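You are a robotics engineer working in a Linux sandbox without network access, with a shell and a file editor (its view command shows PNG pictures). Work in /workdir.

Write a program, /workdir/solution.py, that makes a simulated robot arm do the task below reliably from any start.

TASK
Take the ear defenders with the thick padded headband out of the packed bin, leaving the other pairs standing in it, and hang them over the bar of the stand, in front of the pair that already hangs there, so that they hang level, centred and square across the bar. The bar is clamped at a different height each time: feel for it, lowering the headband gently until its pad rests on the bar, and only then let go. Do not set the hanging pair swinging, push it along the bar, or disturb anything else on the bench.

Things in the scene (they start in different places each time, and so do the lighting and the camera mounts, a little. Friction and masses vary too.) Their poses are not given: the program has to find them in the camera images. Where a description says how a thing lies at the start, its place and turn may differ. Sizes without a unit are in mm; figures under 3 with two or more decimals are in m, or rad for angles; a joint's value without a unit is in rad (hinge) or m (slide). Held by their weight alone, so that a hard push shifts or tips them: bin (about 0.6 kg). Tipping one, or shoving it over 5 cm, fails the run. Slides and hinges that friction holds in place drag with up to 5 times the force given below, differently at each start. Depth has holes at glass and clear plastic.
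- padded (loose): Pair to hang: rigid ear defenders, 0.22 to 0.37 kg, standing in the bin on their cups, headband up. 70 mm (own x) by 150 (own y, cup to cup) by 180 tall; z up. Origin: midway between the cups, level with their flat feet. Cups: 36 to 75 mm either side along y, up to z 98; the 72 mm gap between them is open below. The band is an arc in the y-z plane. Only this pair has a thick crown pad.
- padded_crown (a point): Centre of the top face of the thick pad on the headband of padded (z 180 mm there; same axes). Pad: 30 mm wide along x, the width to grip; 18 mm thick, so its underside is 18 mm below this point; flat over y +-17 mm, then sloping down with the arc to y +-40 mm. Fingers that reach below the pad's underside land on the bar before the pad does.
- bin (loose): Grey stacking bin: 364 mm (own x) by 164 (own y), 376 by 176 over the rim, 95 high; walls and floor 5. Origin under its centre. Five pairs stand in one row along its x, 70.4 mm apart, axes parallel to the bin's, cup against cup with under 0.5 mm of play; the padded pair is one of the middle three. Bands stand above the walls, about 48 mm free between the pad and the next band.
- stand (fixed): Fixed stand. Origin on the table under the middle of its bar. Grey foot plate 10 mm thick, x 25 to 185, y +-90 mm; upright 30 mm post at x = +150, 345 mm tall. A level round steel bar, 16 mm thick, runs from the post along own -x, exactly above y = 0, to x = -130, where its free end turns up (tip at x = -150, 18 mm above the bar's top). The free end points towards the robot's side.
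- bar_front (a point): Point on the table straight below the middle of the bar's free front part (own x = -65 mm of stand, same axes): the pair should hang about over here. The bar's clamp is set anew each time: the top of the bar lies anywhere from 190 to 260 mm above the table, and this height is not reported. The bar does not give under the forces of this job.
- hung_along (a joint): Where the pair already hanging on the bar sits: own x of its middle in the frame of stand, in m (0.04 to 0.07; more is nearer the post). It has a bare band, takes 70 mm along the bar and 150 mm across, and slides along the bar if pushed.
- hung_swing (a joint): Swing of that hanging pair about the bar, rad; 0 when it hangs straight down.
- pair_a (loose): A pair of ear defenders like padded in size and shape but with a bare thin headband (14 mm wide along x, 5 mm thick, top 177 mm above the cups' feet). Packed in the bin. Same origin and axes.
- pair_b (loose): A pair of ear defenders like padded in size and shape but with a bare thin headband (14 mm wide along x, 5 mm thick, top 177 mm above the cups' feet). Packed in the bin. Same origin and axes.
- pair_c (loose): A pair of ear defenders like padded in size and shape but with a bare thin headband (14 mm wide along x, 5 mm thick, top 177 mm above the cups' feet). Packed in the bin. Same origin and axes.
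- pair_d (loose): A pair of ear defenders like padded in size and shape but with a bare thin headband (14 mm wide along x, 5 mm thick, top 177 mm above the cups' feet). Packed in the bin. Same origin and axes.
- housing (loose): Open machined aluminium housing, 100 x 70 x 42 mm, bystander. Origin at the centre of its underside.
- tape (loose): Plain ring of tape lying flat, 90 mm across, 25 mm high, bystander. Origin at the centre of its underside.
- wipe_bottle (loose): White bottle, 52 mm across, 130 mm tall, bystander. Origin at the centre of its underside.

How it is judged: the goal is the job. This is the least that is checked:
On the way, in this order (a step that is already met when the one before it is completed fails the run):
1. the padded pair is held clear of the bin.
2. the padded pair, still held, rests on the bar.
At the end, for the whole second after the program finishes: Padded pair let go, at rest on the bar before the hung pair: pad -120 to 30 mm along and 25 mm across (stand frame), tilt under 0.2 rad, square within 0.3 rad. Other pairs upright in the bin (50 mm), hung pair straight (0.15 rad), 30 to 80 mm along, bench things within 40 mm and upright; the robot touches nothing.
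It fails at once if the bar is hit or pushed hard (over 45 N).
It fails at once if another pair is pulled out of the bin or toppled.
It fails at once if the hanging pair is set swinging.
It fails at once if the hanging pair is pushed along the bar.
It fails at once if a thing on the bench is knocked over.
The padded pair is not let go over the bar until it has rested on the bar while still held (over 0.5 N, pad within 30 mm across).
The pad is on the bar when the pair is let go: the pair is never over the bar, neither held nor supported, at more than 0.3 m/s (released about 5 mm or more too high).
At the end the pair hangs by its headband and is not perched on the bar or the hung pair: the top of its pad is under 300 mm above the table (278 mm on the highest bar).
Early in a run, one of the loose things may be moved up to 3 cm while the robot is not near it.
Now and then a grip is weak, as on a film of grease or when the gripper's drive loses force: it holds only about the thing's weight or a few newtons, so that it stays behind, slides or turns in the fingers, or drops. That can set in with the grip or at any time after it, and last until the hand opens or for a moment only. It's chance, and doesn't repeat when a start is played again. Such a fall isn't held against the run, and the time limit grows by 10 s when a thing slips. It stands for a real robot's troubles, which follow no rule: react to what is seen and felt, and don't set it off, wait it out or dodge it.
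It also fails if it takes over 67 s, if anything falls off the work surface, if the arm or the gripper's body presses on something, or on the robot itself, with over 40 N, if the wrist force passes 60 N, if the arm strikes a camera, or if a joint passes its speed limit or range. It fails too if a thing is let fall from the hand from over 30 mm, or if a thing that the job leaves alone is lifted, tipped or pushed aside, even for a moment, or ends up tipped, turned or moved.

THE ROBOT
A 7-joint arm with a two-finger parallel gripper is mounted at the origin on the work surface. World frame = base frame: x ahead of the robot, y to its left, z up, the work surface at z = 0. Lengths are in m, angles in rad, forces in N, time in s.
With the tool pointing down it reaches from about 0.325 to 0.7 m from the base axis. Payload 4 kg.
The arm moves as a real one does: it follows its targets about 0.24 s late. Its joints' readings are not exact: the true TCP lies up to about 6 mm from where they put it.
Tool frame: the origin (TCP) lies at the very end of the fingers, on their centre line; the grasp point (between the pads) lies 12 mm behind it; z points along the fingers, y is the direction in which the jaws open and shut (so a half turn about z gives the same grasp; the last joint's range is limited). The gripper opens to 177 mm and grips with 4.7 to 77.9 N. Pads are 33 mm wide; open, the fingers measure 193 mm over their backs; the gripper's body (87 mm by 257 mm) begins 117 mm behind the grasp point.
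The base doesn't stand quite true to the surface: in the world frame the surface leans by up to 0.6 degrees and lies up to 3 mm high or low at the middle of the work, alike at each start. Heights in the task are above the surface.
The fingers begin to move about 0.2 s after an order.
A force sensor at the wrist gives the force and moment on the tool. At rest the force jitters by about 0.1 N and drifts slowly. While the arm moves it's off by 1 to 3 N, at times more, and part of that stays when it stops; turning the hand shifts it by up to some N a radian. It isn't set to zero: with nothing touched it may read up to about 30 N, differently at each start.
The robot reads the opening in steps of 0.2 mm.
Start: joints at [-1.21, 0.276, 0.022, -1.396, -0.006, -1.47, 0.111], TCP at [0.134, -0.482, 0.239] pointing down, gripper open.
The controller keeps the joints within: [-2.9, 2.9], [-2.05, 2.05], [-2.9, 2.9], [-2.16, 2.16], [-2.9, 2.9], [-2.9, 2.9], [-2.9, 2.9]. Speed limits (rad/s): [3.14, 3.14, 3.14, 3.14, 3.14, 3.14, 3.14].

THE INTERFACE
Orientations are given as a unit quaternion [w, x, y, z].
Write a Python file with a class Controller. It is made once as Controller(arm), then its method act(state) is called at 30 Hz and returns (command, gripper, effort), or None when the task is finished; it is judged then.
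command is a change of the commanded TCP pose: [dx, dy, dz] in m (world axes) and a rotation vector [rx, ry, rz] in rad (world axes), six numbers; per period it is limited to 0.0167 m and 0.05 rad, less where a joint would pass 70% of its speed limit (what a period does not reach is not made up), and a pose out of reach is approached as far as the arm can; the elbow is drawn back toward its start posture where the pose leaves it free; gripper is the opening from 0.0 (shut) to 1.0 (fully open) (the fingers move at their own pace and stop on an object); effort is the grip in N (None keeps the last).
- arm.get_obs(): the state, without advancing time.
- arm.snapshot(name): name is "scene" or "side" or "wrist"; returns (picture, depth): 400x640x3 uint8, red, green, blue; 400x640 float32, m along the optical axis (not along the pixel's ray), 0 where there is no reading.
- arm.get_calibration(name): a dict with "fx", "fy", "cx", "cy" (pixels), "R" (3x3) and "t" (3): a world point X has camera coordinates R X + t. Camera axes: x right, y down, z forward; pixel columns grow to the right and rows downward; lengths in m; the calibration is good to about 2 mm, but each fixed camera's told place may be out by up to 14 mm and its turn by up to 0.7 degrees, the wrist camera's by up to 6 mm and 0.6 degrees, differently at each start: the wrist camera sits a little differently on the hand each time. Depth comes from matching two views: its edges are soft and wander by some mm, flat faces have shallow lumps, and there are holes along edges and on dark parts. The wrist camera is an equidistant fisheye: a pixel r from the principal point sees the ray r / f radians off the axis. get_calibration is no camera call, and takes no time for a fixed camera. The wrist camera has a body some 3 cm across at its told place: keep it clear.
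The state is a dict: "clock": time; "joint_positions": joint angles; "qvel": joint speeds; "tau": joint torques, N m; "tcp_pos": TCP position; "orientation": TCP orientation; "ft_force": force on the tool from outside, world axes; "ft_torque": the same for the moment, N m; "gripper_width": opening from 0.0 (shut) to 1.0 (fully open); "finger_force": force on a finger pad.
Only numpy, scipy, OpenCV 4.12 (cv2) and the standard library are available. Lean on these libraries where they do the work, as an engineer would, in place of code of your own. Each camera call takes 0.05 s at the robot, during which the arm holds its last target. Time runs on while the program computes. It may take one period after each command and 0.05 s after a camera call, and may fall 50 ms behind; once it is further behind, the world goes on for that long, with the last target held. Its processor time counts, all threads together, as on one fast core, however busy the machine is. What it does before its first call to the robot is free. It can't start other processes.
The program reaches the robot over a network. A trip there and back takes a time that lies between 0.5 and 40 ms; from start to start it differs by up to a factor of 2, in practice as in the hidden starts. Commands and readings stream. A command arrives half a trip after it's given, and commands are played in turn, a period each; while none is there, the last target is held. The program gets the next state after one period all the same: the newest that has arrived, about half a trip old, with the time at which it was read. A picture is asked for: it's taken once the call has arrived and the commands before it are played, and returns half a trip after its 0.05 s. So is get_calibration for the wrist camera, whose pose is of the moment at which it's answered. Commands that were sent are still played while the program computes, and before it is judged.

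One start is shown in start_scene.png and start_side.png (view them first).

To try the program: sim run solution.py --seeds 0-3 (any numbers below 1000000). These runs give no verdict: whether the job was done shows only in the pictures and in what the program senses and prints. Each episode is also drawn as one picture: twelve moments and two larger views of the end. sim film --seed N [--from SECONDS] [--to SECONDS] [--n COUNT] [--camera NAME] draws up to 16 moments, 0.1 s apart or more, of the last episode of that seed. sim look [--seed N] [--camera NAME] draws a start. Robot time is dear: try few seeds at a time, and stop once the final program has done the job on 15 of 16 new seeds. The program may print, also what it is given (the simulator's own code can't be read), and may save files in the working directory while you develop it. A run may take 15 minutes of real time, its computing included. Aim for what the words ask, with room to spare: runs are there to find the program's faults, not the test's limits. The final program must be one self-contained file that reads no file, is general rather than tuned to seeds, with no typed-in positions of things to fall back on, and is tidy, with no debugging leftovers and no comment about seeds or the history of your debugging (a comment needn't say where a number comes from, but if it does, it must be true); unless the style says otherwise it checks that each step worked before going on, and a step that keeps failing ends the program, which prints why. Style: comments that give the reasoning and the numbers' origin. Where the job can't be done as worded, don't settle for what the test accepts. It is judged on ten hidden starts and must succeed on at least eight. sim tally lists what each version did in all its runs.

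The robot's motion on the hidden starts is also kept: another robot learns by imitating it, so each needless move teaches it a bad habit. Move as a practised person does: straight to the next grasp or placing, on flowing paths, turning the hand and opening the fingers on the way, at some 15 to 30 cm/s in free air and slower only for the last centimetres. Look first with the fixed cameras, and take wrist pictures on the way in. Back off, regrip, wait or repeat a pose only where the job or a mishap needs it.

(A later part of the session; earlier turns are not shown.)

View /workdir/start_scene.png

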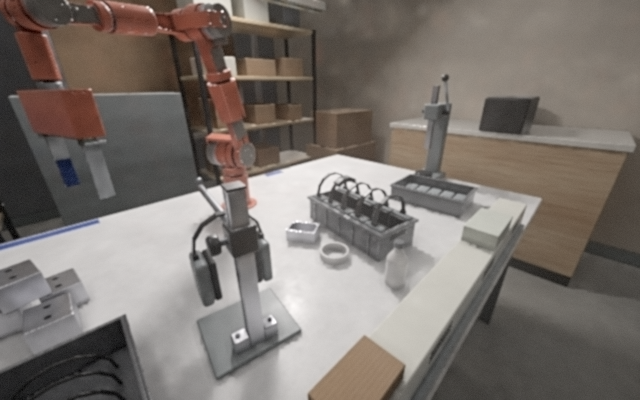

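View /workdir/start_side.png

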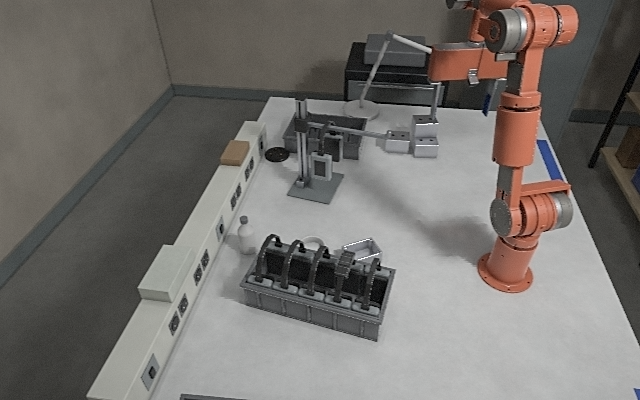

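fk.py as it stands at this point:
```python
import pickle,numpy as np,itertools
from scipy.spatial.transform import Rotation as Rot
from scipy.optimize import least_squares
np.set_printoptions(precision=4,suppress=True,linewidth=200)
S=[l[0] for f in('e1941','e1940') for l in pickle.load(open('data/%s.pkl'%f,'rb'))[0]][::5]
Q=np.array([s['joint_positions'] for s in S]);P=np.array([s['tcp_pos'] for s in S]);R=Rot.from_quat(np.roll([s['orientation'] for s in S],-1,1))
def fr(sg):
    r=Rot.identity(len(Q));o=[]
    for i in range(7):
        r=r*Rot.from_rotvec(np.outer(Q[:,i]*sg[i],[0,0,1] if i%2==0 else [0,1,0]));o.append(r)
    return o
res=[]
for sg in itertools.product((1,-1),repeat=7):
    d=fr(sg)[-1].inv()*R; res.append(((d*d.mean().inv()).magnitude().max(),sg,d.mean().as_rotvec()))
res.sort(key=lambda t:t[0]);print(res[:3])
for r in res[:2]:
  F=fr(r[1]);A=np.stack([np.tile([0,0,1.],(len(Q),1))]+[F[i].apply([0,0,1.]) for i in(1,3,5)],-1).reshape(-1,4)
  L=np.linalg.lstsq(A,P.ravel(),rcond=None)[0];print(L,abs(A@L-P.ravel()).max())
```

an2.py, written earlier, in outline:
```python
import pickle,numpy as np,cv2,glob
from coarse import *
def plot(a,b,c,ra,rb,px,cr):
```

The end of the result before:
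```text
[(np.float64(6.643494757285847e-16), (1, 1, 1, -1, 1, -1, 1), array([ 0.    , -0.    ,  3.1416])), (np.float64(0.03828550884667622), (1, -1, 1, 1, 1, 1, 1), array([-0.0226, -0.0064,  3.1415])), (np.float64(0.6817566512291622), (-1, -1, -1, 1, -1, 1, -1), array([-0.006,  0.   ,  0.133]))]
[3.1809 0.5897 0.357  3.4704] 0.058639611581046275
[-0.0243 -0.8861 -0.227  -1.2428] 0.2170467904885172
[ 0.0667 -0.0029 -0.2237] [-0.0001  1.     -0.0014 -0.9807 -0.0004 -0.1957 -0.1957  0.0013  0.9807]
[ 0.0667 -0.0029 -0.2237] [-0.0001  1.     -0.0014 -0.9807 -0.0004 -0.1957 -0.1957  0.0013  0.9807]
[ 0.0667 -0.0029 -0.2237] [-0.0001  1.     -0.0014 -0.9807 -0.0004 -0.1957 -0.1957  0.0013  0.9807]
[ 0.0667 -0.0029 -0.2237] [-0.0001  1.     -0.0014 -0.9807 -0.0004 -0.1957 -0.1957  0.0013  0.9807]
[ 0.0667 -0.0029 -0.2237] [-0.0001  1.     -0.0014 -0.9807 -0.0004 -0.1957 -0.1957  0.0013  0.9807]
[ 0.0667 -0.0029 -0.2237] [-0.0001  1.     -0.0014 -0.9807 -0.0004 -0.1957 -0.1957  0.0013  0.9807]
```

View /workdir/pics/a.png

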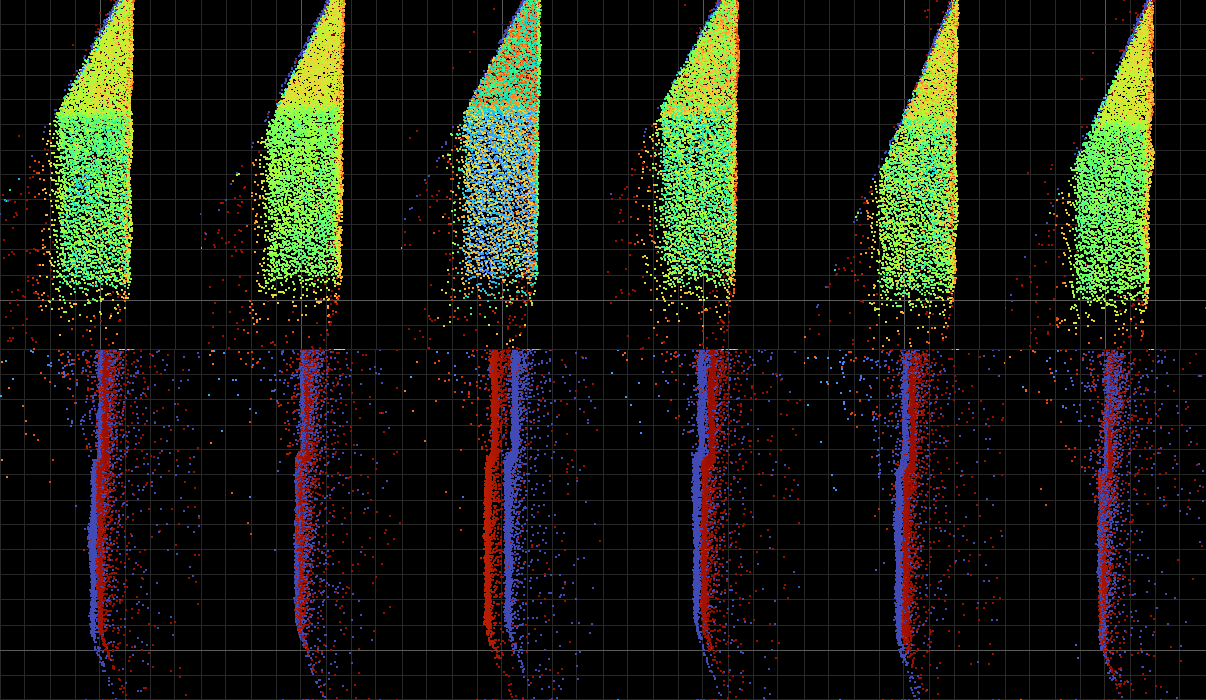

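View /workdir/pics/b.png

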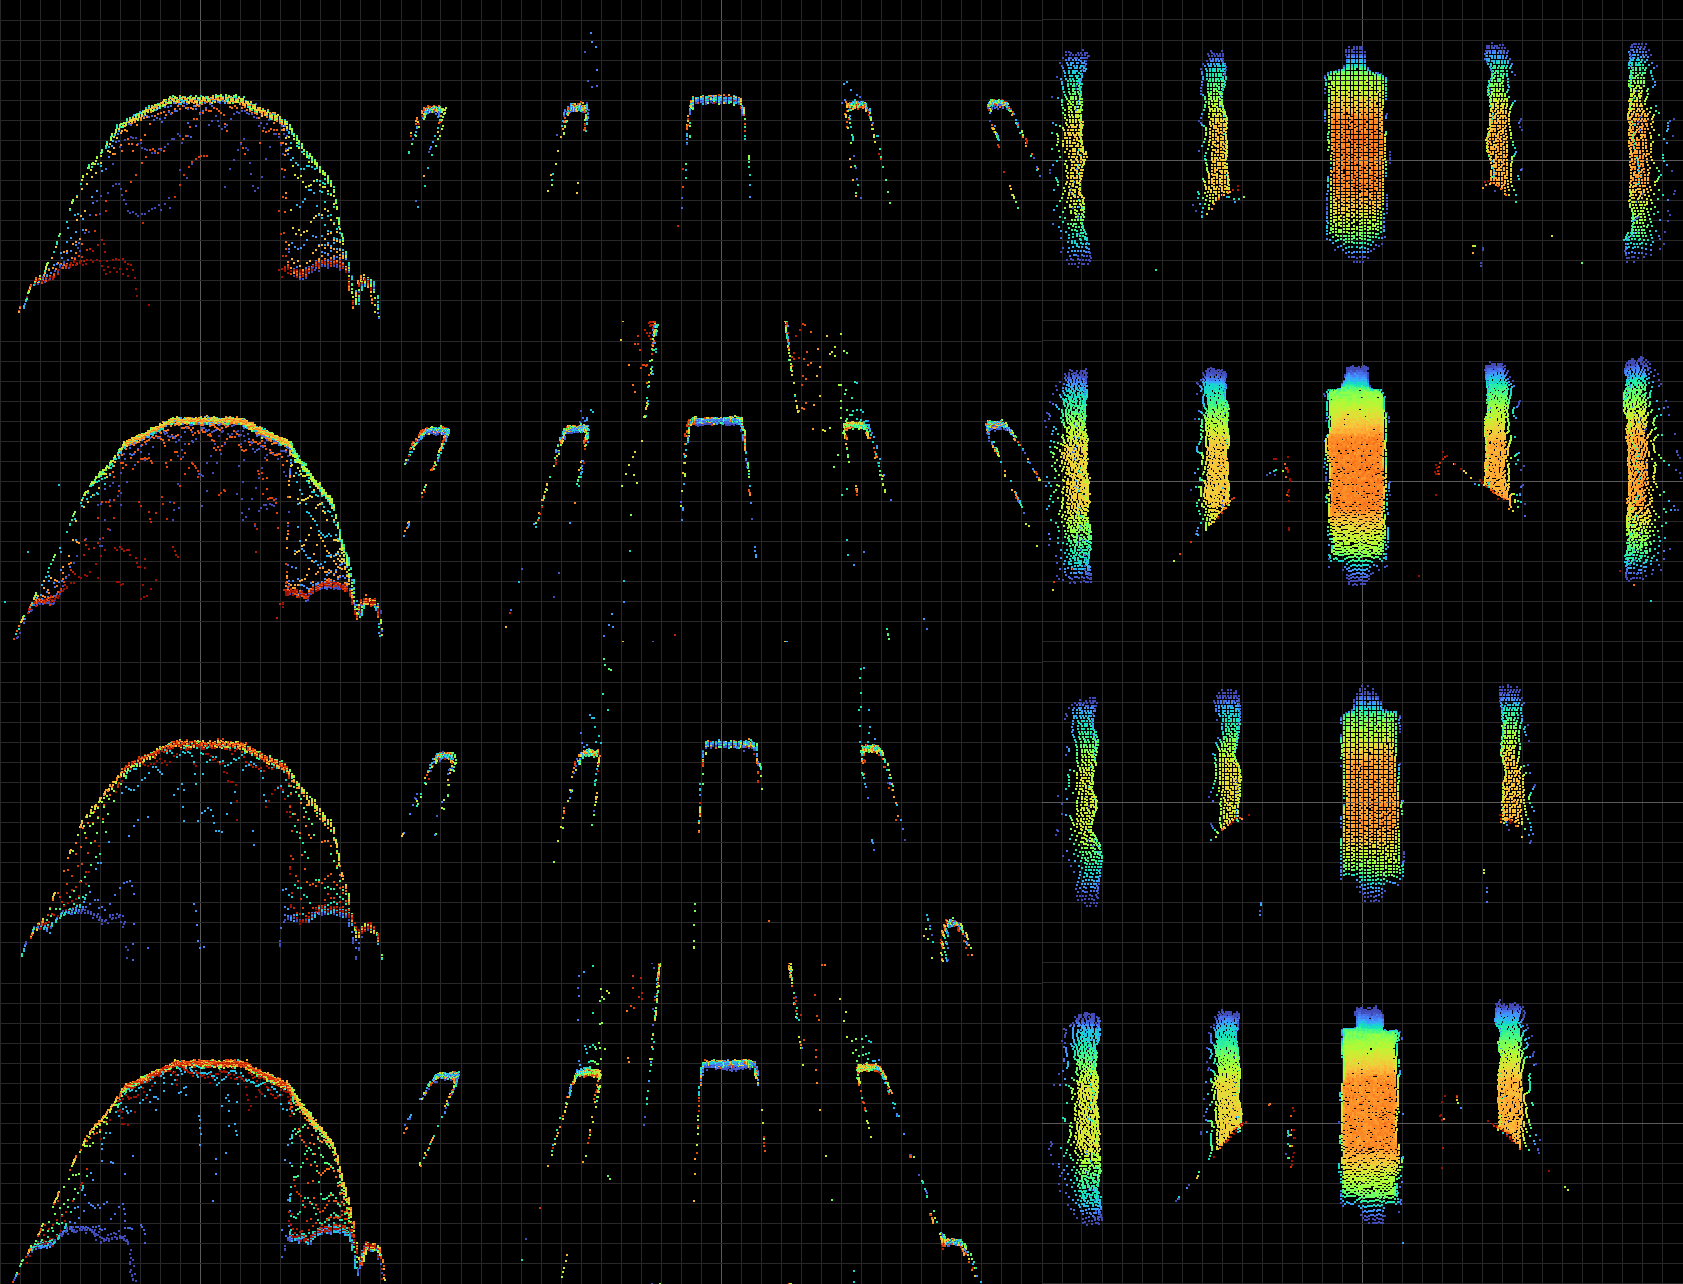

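```bash
cd /workdir; cat >> fk.py <<'E'
F=fr(res[0][1]);A=np.concatenate([np.tile(np.eye(3),(len(Q),1,1))]+[f.as_matrix() for f in F],-1).reshape(-1,24)
L=np.linalg.lstsq(A,P.ravel(),rcond=1e-9)[0];print(L.reshape(8,3),abs(A@L-P.ravel()).max())
E
python3 fk.py; cat > an3.py <<'E'
from an2 import *
rows=[];r2=[]
for f in sorted(glob.glob('data/g*')):
    d=pickle.load(open(f,'rb'));(im,dep),c=d['wrist'];st=d['obs']
    T,W=toolcloud(dep,c,st)
    k=(abs(T[:,1])<.08)
    rows.append(np.vstack([plot(T[k,0],-T[k,2],T[k,1],(-.01,.07),(.1,.24),.0004,(-.1,.1)),plot(T[:,0],T[:,1],-T[:,2]*(T[:,2]<-.11),(-.01,.07),(-.14,.14),.0004,(.1,.2))]))
    r2.append(cv2.resize(np.hstack([im[190:280,100:230,::-1],im[190:280,410:540,::-1]]),None,fx=3,fy=3,interpolation=cv2.INTER_NEAREST))
cv2.imwrite('pics/a.png',np.hstack(rows));cv2.imwrite('pics/b.png',np.hstack([np.vstack(r2[:3]),np.vstack(r2[3:])]))
E
python3 an3.py
```

View /workdir/pics/a.png

View /workdir/pics/b.png

```text
[(np.float64(6.643494757285847e-16), (1, 1, 1, -1, 1, -1, 1), array([ 0.    , -0.    ,  3.1416])), (np.float64(0.03828550884667622), (1, -1, 1, 1, 1, 1, 1), array([-0.0226, -0.0064,  3.1415])), (np.float64(0.6817566512291622), (-1, -1, -1, 1, -1, 1, -1), array([-0.006,  0.   ,  0.133]))]
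[3.1809 0.5897 0.357  3.4704] 0.058639611581046275
[-0.0243 -0.8861 -0.227  -1.2428] 0.2170467904885172
[[-0.      0.      0.117 ]
 [ 0.      0.0328  0.1169]
 [-0.      0.0328  0.2243]
 [ 0.     -0.0329  0.2243]
 [-0.     -0.0329  0.1876]
 [ 0.     -0.0263  0.1877]
 [ 0.     -0.0263  0.1944]
 [ 0.      0.      0.1944]] 9.159339953157541e-16
```

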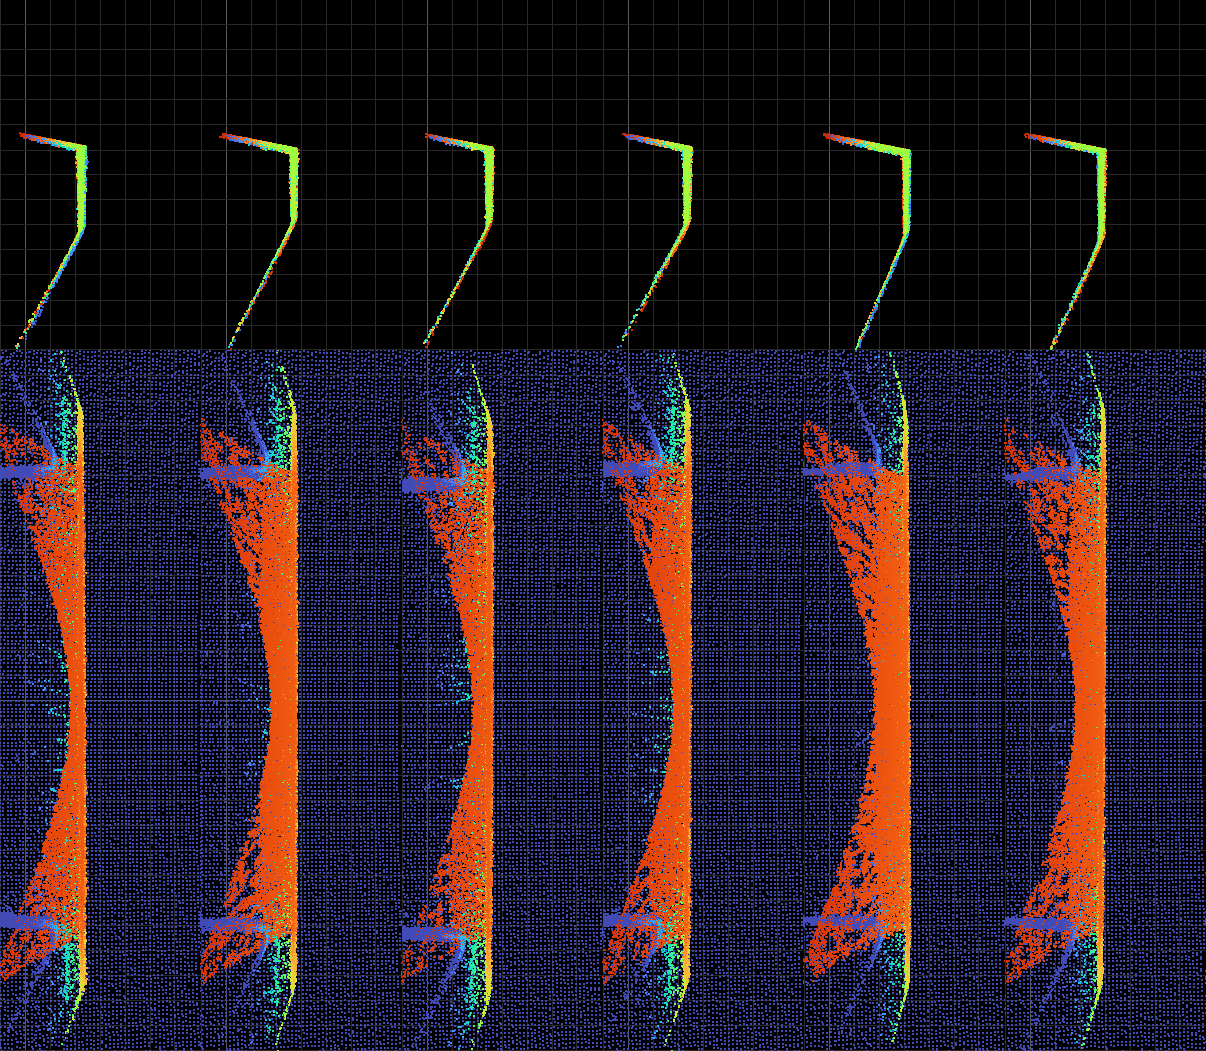

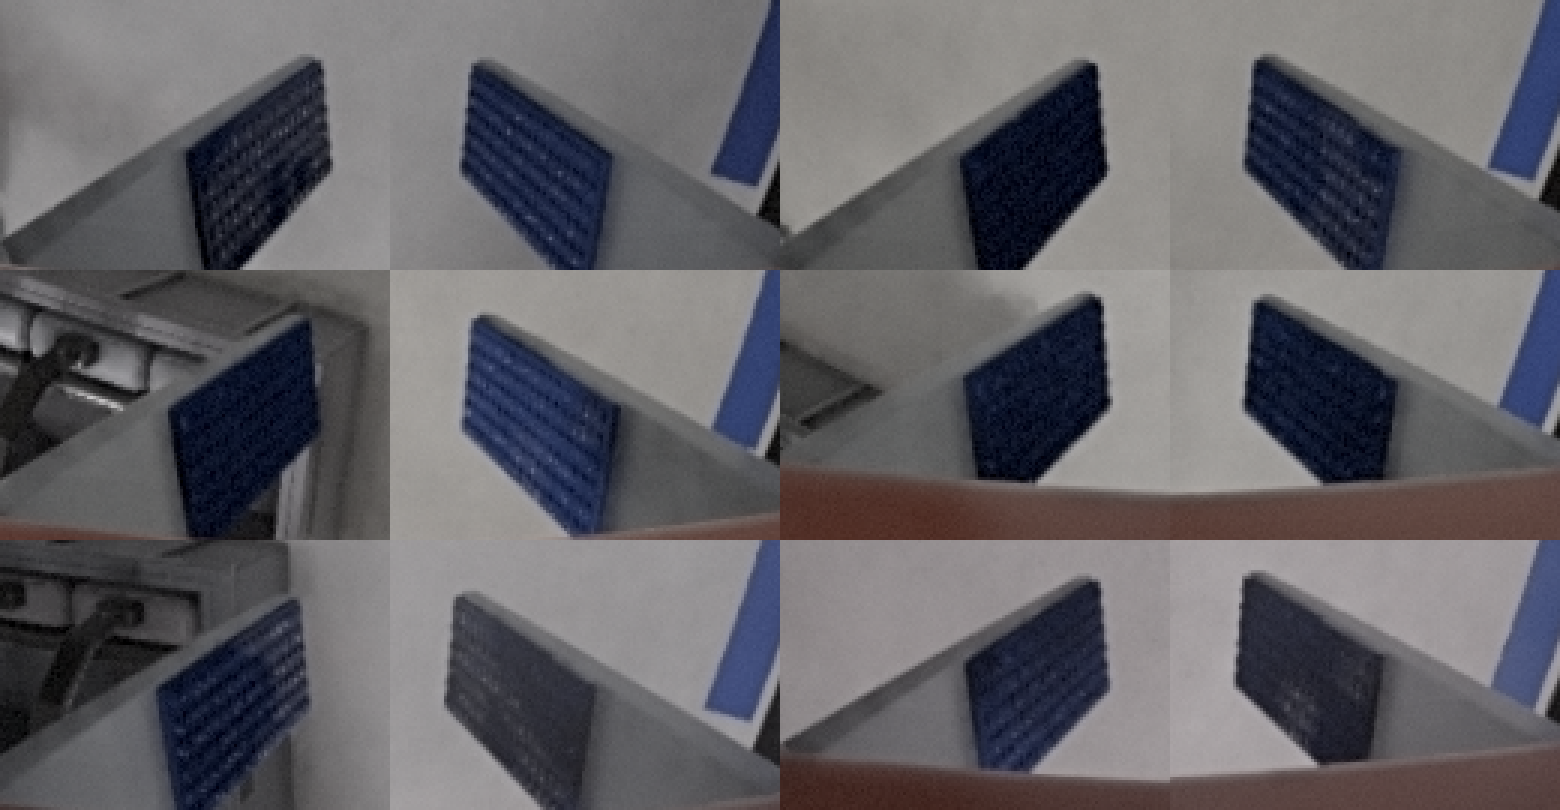

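```bash
cd /workdir; cat > an4.py <<'E'
from an2 import *
from scipy.optimize import least_squares
from scipy.ndimage import map_coordinates,gaussian_filter1d
def calib(im,dep,c,st):
    R=Rot.from_quat(np.roll(st['orientation'],-1)).as_matrix()
    o=(-c['R'].T@c['t']-st['tcp_pos'])@R; M=(c['R']@R).T
    V=(rays(c,True)*dep[...,None])[dep>0.055]@M.T; V=V[V[:,2]<.24]
    w=st['gripper_width']*.177/2
    p=np.zeros(9);p[7]=.0255;p[8]=.0165
    def tr(p,V): return Rot.from_rotvec(p[3:6]).apply(V)*(1+p[6])+o+p[:3]
    for tol in(.009,.003,.0015):
        T=tr(p,V);x,y,z=T.T
        pad=V[(abs(abs(y)-w)<tol)&(abs(x)<.008)&(z>-.062)&(z<-.015)]
        body=V[(abs(x-p[7])<tol)&(abs(y)<.075)&(z>-.175)&(z<-.158)][::20]
        fr=V[(abs(x-p[8])<tol)&(abs(abs(y)-w-.006)<.002)&(z>-.13)&(z<-.03)]
        def f(p): return np.r_[(abs(tr(p,pad)[:,1])-w)/.0005/5,(tr(p,body)[:,0]-p[7])/.0005/5,(p[7]-.0255)/1e-6,p[2]/1e-5,p[3:6]/.005,p[6]/.01,(p[8]-.0165)/1e-6]
        p=least_squares(f,p,loss='soft_l1',x_scale=.001).x
    T=tr(p,fr);a=T[:,2]<-.09;b=T[:,2]>-.07
    fx=[np.percentile(T[m&(T[:,1]*s>0),0],50)*1e3 for m in(a,b) for s in(1,-1)]
    zs=np.arange(-.095,.02,.00025);xs=np.arange(-.006,.012,.001);prof=[]
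    for s in(1,-1):
        X,Z=np.meshgrid(xs,zs);P=np.dstack([X,0*X+s*w,Z]).reshape(-1,3)
        C=Rot.from_rotvec(p[3:6]).inv().apply(P-o-p[:3])@M
        r=np.hypot(C[:,0],C[:,1]);k=np.arctan2(r,C[:,2])/r
        u,v=c['cx']+c['fx']*k*C[:,0],c['cy']+c['fy']*k*C[:,1]
        I=np.stack([map_coordinates(im[...,i].astype(float),[v,u],order=1).reshape(X.shape).mean(1) for i in range(3)],1)
        g=gaussian_filter1d(np.log(I[:,0]+10),5,order=1);prof+=[zs[np.argmin(g*(zs<-.06))]*1e3,zs[np.argmax(abs(g)*(zs>-.015))]*1e3]
    print((p[:7]*1e3).round(1),np.round(fx,1),np.round(prof,1),len(pad),len(body),np.std(f(p))*2.5)
for f in sorted(glob.glob('data/g*')):
    d=pickle.load(open(f,'rb'));(im,dep),c=d['wrist'];calib(im,dep,c,d['obs'])
for f in ('e1941','e1940'):
    log,pics=pickle.load(open('data/%s.pkl'%f,'rb'));print(f)
    for n,(im,dep),c,a,b in pics[:1]+pics[3:6]: calib(im,dep,c,b)
E
python3 an4.py
```

```text
[ 2.5  0.5  0.  10.8 -0.  -3.4 -3.8] [15.3 15.4 15.2 15.3] [-78.2  -2.2 -79.   -4.5] 1288 1073 0.5302789553490292
[-2.2 -0.8  0.  -2.5  0.2  0.3 -8.7] [15.2 15.2 15.1 15.1] [-82.2  -6.2 -82.5  -8. ] 1294 1043 0.5163261421617917
[ 0.4  4.1 -0.  -0.8  0.   2.1  0.3] [15.4 15.3 15.1 15. ] [-80.7  -5.2 -80.2  -4.2] 1318 1054 0.49479621053871736
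[ 1.3 -2.4 -0.  -5.6 -0.1  2.7 -6.8] [15.3 15.2 15.1 15.1] [-81.   -6.2 -81.   -7.2] 1302 1057 0.4982717591047803
[ -6.2  -2.3  -0.   -2.9  -0.3  -4.3 -10.3] [15.1 15.3 15.  15.4] [-77.2  -4.2 -77.2  -2.2] 1296 1012 0.5129308492123229
[-3.6  0.4 -0.   1.8  0.5  4.6 -5.7] [15.3 15.1 15.4 15. ] [-74.7   0.5 -75.7  -0.7] 1355 1027 0.4943129573816524
e1941
[-3.7 -1.   0.  -6.5  0.2  5.2 -7.1] [15.1 15.2 15.  15.1] [-75.2  -1.5 -75.2   1. ] 1373 1024 0.4951066222140999
[-3.4 -0.3 -0.  -1.7  0.   4.9 -1.1] [15.4 15.1 15.1 15.1] [-80.2  -2.7 -83.5   3.8] 638 1028 0.3772150170265442
[-3.7 -0.1 -0.   0.5  0.9  4.5 -4.2] [15.3 15.2 15.2 15.2] [-80.   -2.5 -83.7   5.5] 632 1029 0.3964906920549722
[-3.7  0.   0.  -0.   0.4  4.7 -5.6] [15.3 15.2 15.2 15.1] [-80.2  -2.  -83.5   4.8] 619 1031 0.37153505428539524
e1940
[ -6.2  -2.4  -0.   -3.7   0.1  -5.  -11.7] [15.3 15.4 15.4 15.3] [-77.2  -4.5 -76.7  -1.7] 1318 1010 0.44749121002049375
[ -6.4  -2.    0.   -0.2  -0.1  -4.  -17.5] [15.5 15.3 15.3 15.5] [-81.   -5.  -87.2  -9.2] 554 1010 0.41663538062697836
[-6.1 -2.2  0.  -0.2  0.1 -3.9 -8.6] [15.4 15.2 15.2 15.4] [-80.7  -4.2 -88.2   3.5] 523 1013 0.3843794643360424
[ -6.3  -2.   -0.    0.6   0.1  -4.3 -13.7] [15.4 15.3 15.3 15.5] [-80.5  -3.  -76.7   1.8] 597 1013 0.3934955514630929
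```

```bash
cd /workdir; python3 - <<'E'
s=open('exp1.py').read()
s=s[:s.index("        Ps=[")].replace("data/e%d","data/t%d")+'''
        s.w=0.056/0.177
        yield from s.move(np.array([0.2,-0.40,0.035]),down(np.radians(200)),1.5,.7)
        s.snap('wrist')
        yield from s.move(np.array([0.2,-0.40,0.014]),s.R,.5,.4)
        f0=s.st['ft_force'][2]
        while s.st['ft_force'][2]-f0<3 and s.p[2]>-0.02:
            s.p=s.p+[0,0,-.007/30]; yield np.array([0,0,-.007/30,0,0,0])
        yield from s.move(s.p,s.R,.5,0)
        yield from s.move(s.p+[0,0,.006],s.R,.8,0.3)
'''
open('exp2.py','w').write(s)
E
sim run exp2.py --seeds 0-5 | grep -v drawn
cat > an5.py <<'E'
import pickle,glob,numpy as np
np.set_printoptions(precision=3,suppress=True,linewidth=200)
f=sorted(glob.glob('data/t*'))[0]
log,pics=pickle.load(open(f,'rb'))
for st,p,q,w in log[-85:]: print('%.3f %.2f %.2f'%(st['clock'],p[2]*1e3,st['tcp_pos'][2]*1e3),st['ft_force'],st['ft_torque'])
E
python3 an5.py
```

```text
seed 0: ran (8.99 s, 0.12 s of it while the program computed)
  peaks (forces smoothed over 0.04 s; joint_speed as a share of its limit): {'wrist_N': 17.23, 'joint_speed': 0.17}
  printed:
    4001
seed 1: ran (8.95 s, 0.11 s of it while the program computed)
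  peaks (forces smoothed over 0.04 s; joint_speed as a share of its limit): {'wrist_N': 17.2, 'joint_speed': 0.17}
  printed:
    4002
seed 2: ran (8.84 s)
  peaks (forces smoothed over 0.04 s; joint_speed as a share of its limit): {'wrist_N': 17.21, 'joint_speed': 0.17}
  printed:
    4003
seed 3: stopped at 3.98 s: the arm or the gripper's body pressed on something with over 40 N (gripper body/arm wrist3 on pair_a_c8) (3.98 s, 0.11 s of it while the program computed)
  peaks (forces smoothed over 0.04 s; joint_speed as a share of its limit): {'wrist_N': 41.46, 'joint_speed': 0.17}
seed 4: ran (8.88 s)
  peaks (forces smoothed over 0.04 s; joint_speed as a share of its limit): {'wrist_N': 17.22, 'joint_speed': 0.17}
  printed:
    4362
seed 5: ran (8.84 s)
  peaks (forces smoothed over 0.04 s; joint_speed as a share of its limit): {'wrist_N': 17.2, 'joint_speed': 0.17}
  printed:
    4366
6 run
4.833 3.73 8.03 [ 2.714  5.58  -9.374] [0.204 0.003 0.062]
4.867 3.50 7.80 [ 2.691  5.447 -9.297] [0.204 0.006 0.046]
4.900 3.27 7.56 [ 2.766  5.592 -9.353] [0.197 0.004 0.053]
4.933 3.03 7.33 [ 2.831  5.851 -9.397] [ 0.208 -0.005  0.058]
4.967 2.80 7.10 [ 2.679  5.665 -9.388] [0.212 0.014 0.06 ]
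5.000 2.57 6.87 [ 2.642  5.574 -9.457] [ 0.2   -0.     0.054]
5.033 2.33 6.63 [ 2.71   5.579 -9.43 ] [ 0.211 -0.007  0.051]
5.067 2.10 6.40 [ 2.771  5.478 -9.495] [ 0.203 -0.007  0.063]
5.100 1.87 6.17 [ 2.546  5.579 -9.438] [0.195 0.003 0.053]
5.133 1.63 5.94 [ 2.512  5.459 -9.46 ] [ 0.2  -0.    0.06]
5.167 1.40 5.70 [ 2.462  5.17  -9.328] [ 0.205 -0.001  0.05 ]
5.200 1.17 5.47 [ 2.495  5.292 -9.303] [0.185 0.005 0.04 ]
5.233 0.93 5.24 [ 2.666  5.333 -9.068] [0.199 0.008 0.047]
5.267 0.70 5.00 [ 2.758  5.249 -9.093] [ 0.205 -0.001  0.052]
5.300 0.47 4.77 [ 2.84   5.506 -9.319] [0.202 0.002 0.05 ]
5.333 0.23 4.53 [ 2.687  5.568 -9.388] [ 0.199 -0.007  0.052]
5.367 -0.00 4.30 [ 2.721  5.627 -9.165] [0.207 0.008 0.058]
5.400 -0.23 4.07 [ 2.653  5.738 -9.415] [ 0.2   -0.011  0.067]
5.433 -0.47 3.83 [ 2.742  5.481 -9.262] [ 0.204 -0.005  0.059]
5.467 -0.70 3.60 [ 2.662  5.543 -9.16 ] [ 0.2   -0.004  0.057]
5.500 -0.93 3.37 [ 2.67   5.431 -9.323] [ 0.199 -0.021  0.047]
5.533 -1.17 3.13 [ 2.872  5.382 -9.291] [ 0.191 -0.014  0.046]
5.567 -1.40 2.90 [ 2.736  5.386 -9.19 ] [ 0.204 -0.005  0.042]
5.600 -1.63 2.67 [ 2.671  5.529 -9.242] [ 0.206 -0.011  0.053]
5.633 -1.87 2.43 [ 2.595  5.648 -9.292] [ 0.213 -0.008  0.054]
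5.667 -2.10 2.20 [ 2.943  5.525 -9.131] [ 0.198 -0.008  0.056]
5.700 -2.33 1.97 [ 2.75   5.414 -9.337] [ 0.203 -0.011  0.046]
5.733 -2.57 1.74 [ 3.056  5.332 -9.005] [ 0.202 -0.013  0.046]
5.767 -2.80 1.50 [ 2.917  5.5   -9.267] [ 0.203 -0.01   0.053]
5.800 -3.03 1.27 [ 2.86   5.628 -9.307] [0.206 0.004 0.054]
5.833 -3.27 1.04 [ 2.872  5.656 -9.41 ] [ 0.199 -0.006  0.049]
5.867 -3.50 0.80 [ 2.98   5.638 -9.218] [ 0.208 -0.01   0.054]
5.900 -3.73 0.57 [ 2.91   5.444 -9.178] [ 0.192 -0.     0.056]
5.933 -3.97 0.33 [ 3.08   5.641 -9.278] [ 0.202 -0.014  0.049]
5.967 -4.20 0.10 [ 3.057  5.42  -9.087] [ 0.196 -0.014  0.045]
6.000 -4.43 -0.13 [ 3.127  5.737 -9.183] [ 0.211 -0.01   0.051]
6.033 -4.67 -0.37 [ 2.96   5.74  -9.281] [ 0.214 -0.012  0.057]
6.067 -4.67 -0.48 [ 2.955  6.451 -6.079] [0.35  0.095 0.046]
6.100 -4.67 -0.52 [ 3.215  6.498 -4.813] [ 0.461  0.136 -0.009]
6.133 -4.67 -0.57 [ 2.805  7.195 -2.328] [0.569 0.267 0.011]
6.167 -4.67 -0.60 [ 2.928  7.774 -0.058] [ 0.701  0.285 -0.006]
6.200 -4.67 -0.63 [3.068 8.12  1.439] [ 0.777  0.324 -0.028]
6.233 -4.67 -0.64 [3.041 8.355 2.76 ] [ 0.851  0.364 -0.03 ]
6.267 -4.67 -0.66 [3.061 8.519 3.623] [ 0.908  0.401 -0.03 ]
6.300 -4.67 -0.67 [3.041 8.796 4.427] [ 0.949  0.436 -0.034]
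6.333 -4.67 -0.67 [3.119 8.943 4.994] [ 0.989  0.444 -0.033]
6.367 -4.67 -0.68 [3.082 9.036 5.49 ] [ 1.005  0.455 -0.043]
6.400 -4.67 -0.69 [3.102 9.085 5.856] [ 1.013  0.474 -0.05 ]
6.433 -4.67 -0.69 [3.102 9.154 6.214] [ 1.04   0.475 -0.046]
6.467 -4.67 -0.70 [3.089 9.212 6.51 ] [ 1.046  0.481 -0.053]
6.500 -4.67 -0.70 [3.186 9.274 6.687] [ 1.035  0.483 -0.053]
6.533 -4.67 -0.70 [3.175 9.174 6.913] [ 1.047  0.474 -0.049]
6.567 -4.64 -0.70 [3.173 9.14  6.947] [ 1.027  0.484 -0.051]
6.600 -4.55 -0.70 [3.231 9.172 7.179] [ 1.036  0.481 -0.037]
6.633 -4.41 -0.70 [3.206 9.254 7.324] [ 1.036  0.479 -0.041]
6.667 -4.22 -0.71 [3.271 9.14  7.36 ] [ 1.015  0.465 -0.048]
6.700 -3.99 -0.71 [3.319 9.177 7.428] [ 1.021  0.465 -0.045]
6.733 -3.73 -0.70 [3.378 9.063 7.382] [ 0.999  0.462 -0.034]
6.767 -3.43 -0.70 [3.338 8.916 7.026] [ 0.952  0.432 -0.037]
6.800 -3.11 -0.69 [3.337 8.844 6.792] [ 0.922  0.423 -0.037]
6.833 -2.77 -0.69 [3.311 8.696 6.419] [ 0.88   0.414 -0.038]
6.867 -2.41 -0.69 [3.415 8.531 6.047] [ 0.842  0.377 -0.026]
6.900 -2.04 -0.68 [3.412 8.294 5.881] [ 0.797  0.344 -0.012]
6.933 -1.67 -0.68 [3.555 8.244 5.495] [ 0.762  0.331 -0.015]
6.967 -1.29 -0.67 [3.489 8.023 5.11 ] [ 0.74   0.303 -0.008]
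7.000 -0.92 -0.67 [3.597 8.017 4.78 ] [0.679 0.276 0.007]
7.033 -0.57 -0.67 [3.722 7.641 4.416] [ 0.642  0.251 -0.004]
7.067 -0.22 -0.66 [3.704 7.605 4.133] [0.622 0.221 0.017]
7.100 0.10 -0.66 [3.758 7.568 3.818] [0.59  0.193 0.01 ]
7.133 0.40 -0.65 [3.817 7.261 3.426] [0.532 0.164 0.015]
7.167 0.66 -0.63 [4.031 6.635 1.869] [0.348 0.07  0.043]
7.200 0.89 -0.60 [ 4.056  6.136 -0.223] [0.217 0.014 0.057]
7.233 1.08 -0.59 [ 3.993  6.101 -1.242] [ 0.208 -0.01   0.063]
7.267 1.22 -0.58 [ 3.791  6.054 -2.158] [ 0.2   -0.021  0.06 ]
7.300 1.30 -0.56 [ 3.834  5.928 -3.023] [ 0.202 -0.018  0.062]
7.333 1.33 -0.53 [ 3.596  5.846 -4.609] [ 0.183 -0.022  0.064]
7.367 1.33 -0.50 [ 3.489  5.856 -5.623] [ 0.185 -0.019  0.057]
7.400 1.33 -0.45 [ 3.731  5.023 -7.466] [ 0.043 -0.158  0.072]
7.433 1.33 -0.36 [ 3.323  5.288 -9.399] [ 0.149 -0.061  0.061]
7.467 1.33 -0.26 [ 3.001  5.666 -9.777] [ 0.187 -0.024  0.052]
7.500 1.33 0.06 [ 3.011  5.795 -9.183] [ 0.192 -0.007  0.054]
7.533 1.33 0.41 [ 2.891  6.302 -9.631] [0.239 0.006 0.048]
7.567 1.33 0.83 [ 3.079  6.    -9.372] [ 0.213 -0.012  0.069]
7.600 1.33 1.29 [ 3.222  5.784 -9.4  ] [ 0.204 -0.028  0.044]
7.633 1.33 1.71 [ 3.057  5.827 -9.362] [ 0.208 -0.019  0.055]
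```

```bash
cd /workdir; cat > an6.py <<'E'
from an2 import *
from scipy.optimize import least_squares
from scipy.ndimage import map_coordinates,gaussian_filter1d
def calib(im,dep,c,st):
    R=Rot.from_quat(np.roll(st['orientation'],-1)).as_matrix()
    o=(-c['R'].T@c['t']-st['tcp_pos'])@R; M=(c['R']@R).T
    ry=rays(c,True)
    V=(ry*dep[...,None])[dep>0.055]@M.T; V=V[V[:,2]<.24]
    w=st['gripper_width']*.177/2
    # body edge
    red=cv2.GaussianBlur(np.log((im[...,0]+8.)/(im[...,1]+8.)).astype(np.float32),(0,0),1.2)
    us=np.arange(180,460,4);G=np.diff(red[235:310,us],axis=0);i=G[1:-1].argmax(0)+1;j=np.arange(len(us))
    a,b,cc=G[i-1,j],G[i,j],G[i+1,j];vs=235+i+.5+.5*(a-cc)/(a-2*b+cc)
    E=np.stack([map_coordinates(ry[...,k],[vs,us],order=1) for k in range(3)],1)@M.T
    p=np.zeros(7);BX=.0268
    def tr(p,V): return Rot.from_rotvec(p[3:6]).apply(V)*(1+p[6])+o+p[:3]
    def edge(p):
        e=Rot.from_rotvec(p[3:6]).apply(E);c0=o+p[:3];return c0[2]+e[:,2]*(BX-c0[0])/e[:,0]
    for tol in(.009,.003,.0015):
        T=tr(p,V);x,y,z=T.T
        pad=V[(abs(abs(y)-w)<tol)&(abs(x)<.008)&(z>-.062)&(z<-.015)]
        body=V[(abs(x-BX)<tol)&(abs(y)<.075)&(z>-.175)&(z<-.158)][::20]
        fr=V[(abs(x-.0165)<tol)&(abs(abs(y)-w-.006)<.002)&(z>-.13)&(z<-.03)]
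        def f(p):
            e=edge(p)
            return np.r_[(abs(tr(p,pad)[:,1])-w)/.0005/10,(tr(p,body)[:,0]-BX)/.0005/5,(tr(p,fr)[:,0]-.0165)/.0005/10,(e-np.median(e))/.0003,p[2]/1e-5,p[3:6]/.005,p[6]/1e-4]
        p=least_squares(f,p,loss='soft_l1',x_scale=.001).x
    zs=np.arange(-.095,.02,.00025);xs=np.arange(-.006,.012,.001);prof=[]
    for s in(1,-1):
        X,Z=np.meshgrid(xs,zs);P=np.dstack([X,0*X+s*w,Z]).reshape(-1,3)
        C=Rot.from_rotvec(p[3:6]).inv().apply(P-o-p[:3])@M
        r=np.hypot(C[:,0],C[:,1]);k=np.arctan2(r,C[:,2])/r
        u,v=c['cx']+c['fx']*k*C[:,0],c['cy']+c['fy']*k*C[:,1]
        I=np.stack([map_coordinates(im[...,i].astype(float),[v,u],order=1).reshape(X.shape).mean(1) for i in range(3)],1)
        g=gaussian_filter1d(np.log(I[:,0]+10),5,order=1);prof+=[zs[np.argmin(g*(zs<-.06))]*1e3,zs[np.argmax(abs(g)*(zs>-.015))]*1e3]
    print((p[:7]*1e3).round(1),np.round(prof,1),'up %.1f tip %.1f edge %.2f sd %.2f'%(np.mean(prof[::2]),np.mean(prof[1::2]),np.median(edge(p))*1e3,np.std(edge(p))*1e3))
    return lambda dep:tr(p,(ry*dep[...,None])[dep>0.055]@M.T)
if __name__=='__main__':
 for f in sorted(glob.glob('data/g*')):
    d=pickle.load(open(f,'rb'));(im,dep),c=d['wrist'];calib(im,dep,c,d['obs'])
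 for f in sorted(glob.glob('data/[te]*')):
    log,pics=pickle.load(open(f,'rb'));print(f)
    n,(im,dep),c,a,b=pics[0];F=calib(im,dep,c,b)
    for n,(im,dep),c,a,b in pics:
        if n!='wrist':continue
        T=F(dep);R=Rot.from_quat(np.roll(b['orientation'],-1));W=R.apply(T)+b['tcp_pos']
        k=(abs(W[:,2])<.012)&(np.hypot(*(W[:,:2]-b['tcp_pos'][:2]).T)<.25);A=np.c_[W[k,:2]-b['tcp_pos'][:2],np.ones(k.sum())];zz=W[k,2]
        for tol in(.012,.004,.002):
            if tol<.01:m=abs(A@cf-zz)<tol
            else:m=zz<1
            cf=np.linalg.lstsq(A[m],zz[m],rcond=None)[0]
        print('   table',b['tcp_pos'].round(3),(cf*1e3).round(1))
    if 't' in f[5]:
        f0=np.median([l[0]['ft_force'][2] for l in log[-110:-60]]);i=[i for i,l in enumerate(log) if i>90 and l[0]['ft_force'][2]-f0>2.5][0]
        print('   touch %.2f  => tip at told z=%.2f'%(log[i][0]['tcp_pos'][2]*1e3,log[i][0]['tcp_pos'][2]*1e3-cf[2]*1e3))
E
python3 an6.py
```

```text
[ 4.  -0.8 -0.   3.8 -0.5 -3.2 -0. ] [-78.5  -3.5 -79.   -3.5] up -78.7 tip -3.5 edge -147.91 sd 4.99
[-0.6 -0.5 -0.  -0.1  1.  -0.6 -0. ] [-82.   -5.5 -82.5  -8.5] up -82.2 tip -7.0 edge -150.62 sd 6.45
[ 1.4  2.8  0.  -8.1  4.2  3.6  0. ] [-80.7  -6.5 -79.7  -2.7] up -80.2 tip -4.6 edge -149.67 sd 0.13
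[ 3.  -2.9 -0.  -8.7 -2.7  4.5 -0. ] [-81.2  -7.  -81.5  -7.2] up -81.4 tip -7.1 edge -150.19 sd 7.76
[-4.3 -2.1 -0.  -1.1 -3.6 -4.5 -0. ] [-77.2  -3.7 -77.7  -3.2] up -77.5 tip -3.5 edge -146.46 sd 5.23
[-2.4  0.2 -0.  -0.   6.   6.  -0. ] [-74.5   0.3 -75.2  -0.2] up -74.9 tip 0.0 edge -143.77 sd 0.28
data/e1940.pkl
[-4.2 -2.1  0.  -1.5 -5.3 -4.2 -0. ] [-77.5  -4.2 -77.5  -2.7] up -77.5 tip -3.5 edge -146.64 sd 5.22
   table [ 0.136 -0.48   0.236] [-15.5  16.   -6.2]
   table [ 0.45  -0.222  0.342] [-8.2 20.  -5.6]
   table [ 0.45  -0.222  0.273] [-7.7 22.5 -4.8]
   table [ 0.45  -0.222  0.222] [-8.2 24.7 -4.2]
   table [0.517 0.248 0.45 ] [-10.    4.7  -5.3]
   table [0.514 0.243 0.321] [-11.6   6.   -4.7]
data/e1941.pkl
[-2.4  0.   0.  -0.7  6.2  5.5 -0. ] [-74.5   0.  -75.2   0. ] up -74.9 tip 0.0 edge -143.71 sd 0.28
   table [ 0.136 -0.48   0.236] [-10.8   9.1  -6.3]
   table [0.555 0.191 0.342] [-12.1  -0.   -4.4]
   table [0.555 0.191 0.273] [-9.3 13.9 -2.3]
   table [0.555 0.191 0.222] [-8.3 21.3 -1.3]
   table [ 0.458 -0.273  0.429] [-14.1   3.7  -7. ]
   table [ 0.457 -0.273  0.299] [-14.    4.3  -7.1]
data/t4001.pkl
[ 3.  -2.4  0.  -6.  -2.5  3.5 -0. ] [-81.2  -6.5 -81.2  -7.5] up -81.2 tip -7.0 edge -150.18 sd 7.30
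   table [ 0.136 -0.48   0.236] [-11.4  16.3  -0.3]
   table [ 0.198 -0.401  0.037] [-12.9  15.9   0.3]
   touch -0.48  => tip at told z=-0.80
data/t4002.pkl
[ 1.8  2.5  0.  -9.6 -1.8  2.7 -0. ] [-81.2  -7.2 -80.   -2.7] up -80.6 tip -5.0 edge -150.14 sd 6.85
   table [ 0.136 -0.48   0.236] [-20.9  14.2   1.2]
   table [ 0.198 -0.401  0.037] [-21.9  12.9   0.7]
   touch -0.49  => tip at told z=-1.23
data/t4003.pkl
[ 3.9 -0.7 -0.   3.6  0.  -3.4 -0. ] [-78.7  -3.7 -78.7  -3. ] up -78.7 tip -3.4 edge -147.93 sd 5.96
   table [ 0.136 -0.48   0.236] [-13.2  11.4  -2.1]
   table [ 0.198 -0.401  0.037] [-14.   10.5  -2. ]
   touch -0.49  => tip at told z=1.51
data/t4362.pkl
[-2.4  0.   0.  -0.7  6.2  5.5 -0. ] [-74.5   0.  -75.2   0. ] up -74.9 tip 0.0 edge -143.71 sd 0.28
   table [ 0.136 -0.48   0.236] [-10.8   9.1  -6.3]
   table [ 0.198 -0.401  0.037] [-11.5   8.3  -6. ]
   touch -0.48  => tip at told z=5.49
data/t4366.pkl
[-4.2 -2.1  0.  -1.5 -5.3 -4.2 -0. ] [-77.5  -4.2 -77.5  -2.7] up -77.5 tip -3.5 edge -146.64 sd 5.22
   table [ 0.136 -0.48   0.236] [-15.5  16.   -6.2]
   table [ 0.198 -0.401  0.037] [-16.9  15.   -4.6]
   touch -0.49  => tip at told z=4.13
```

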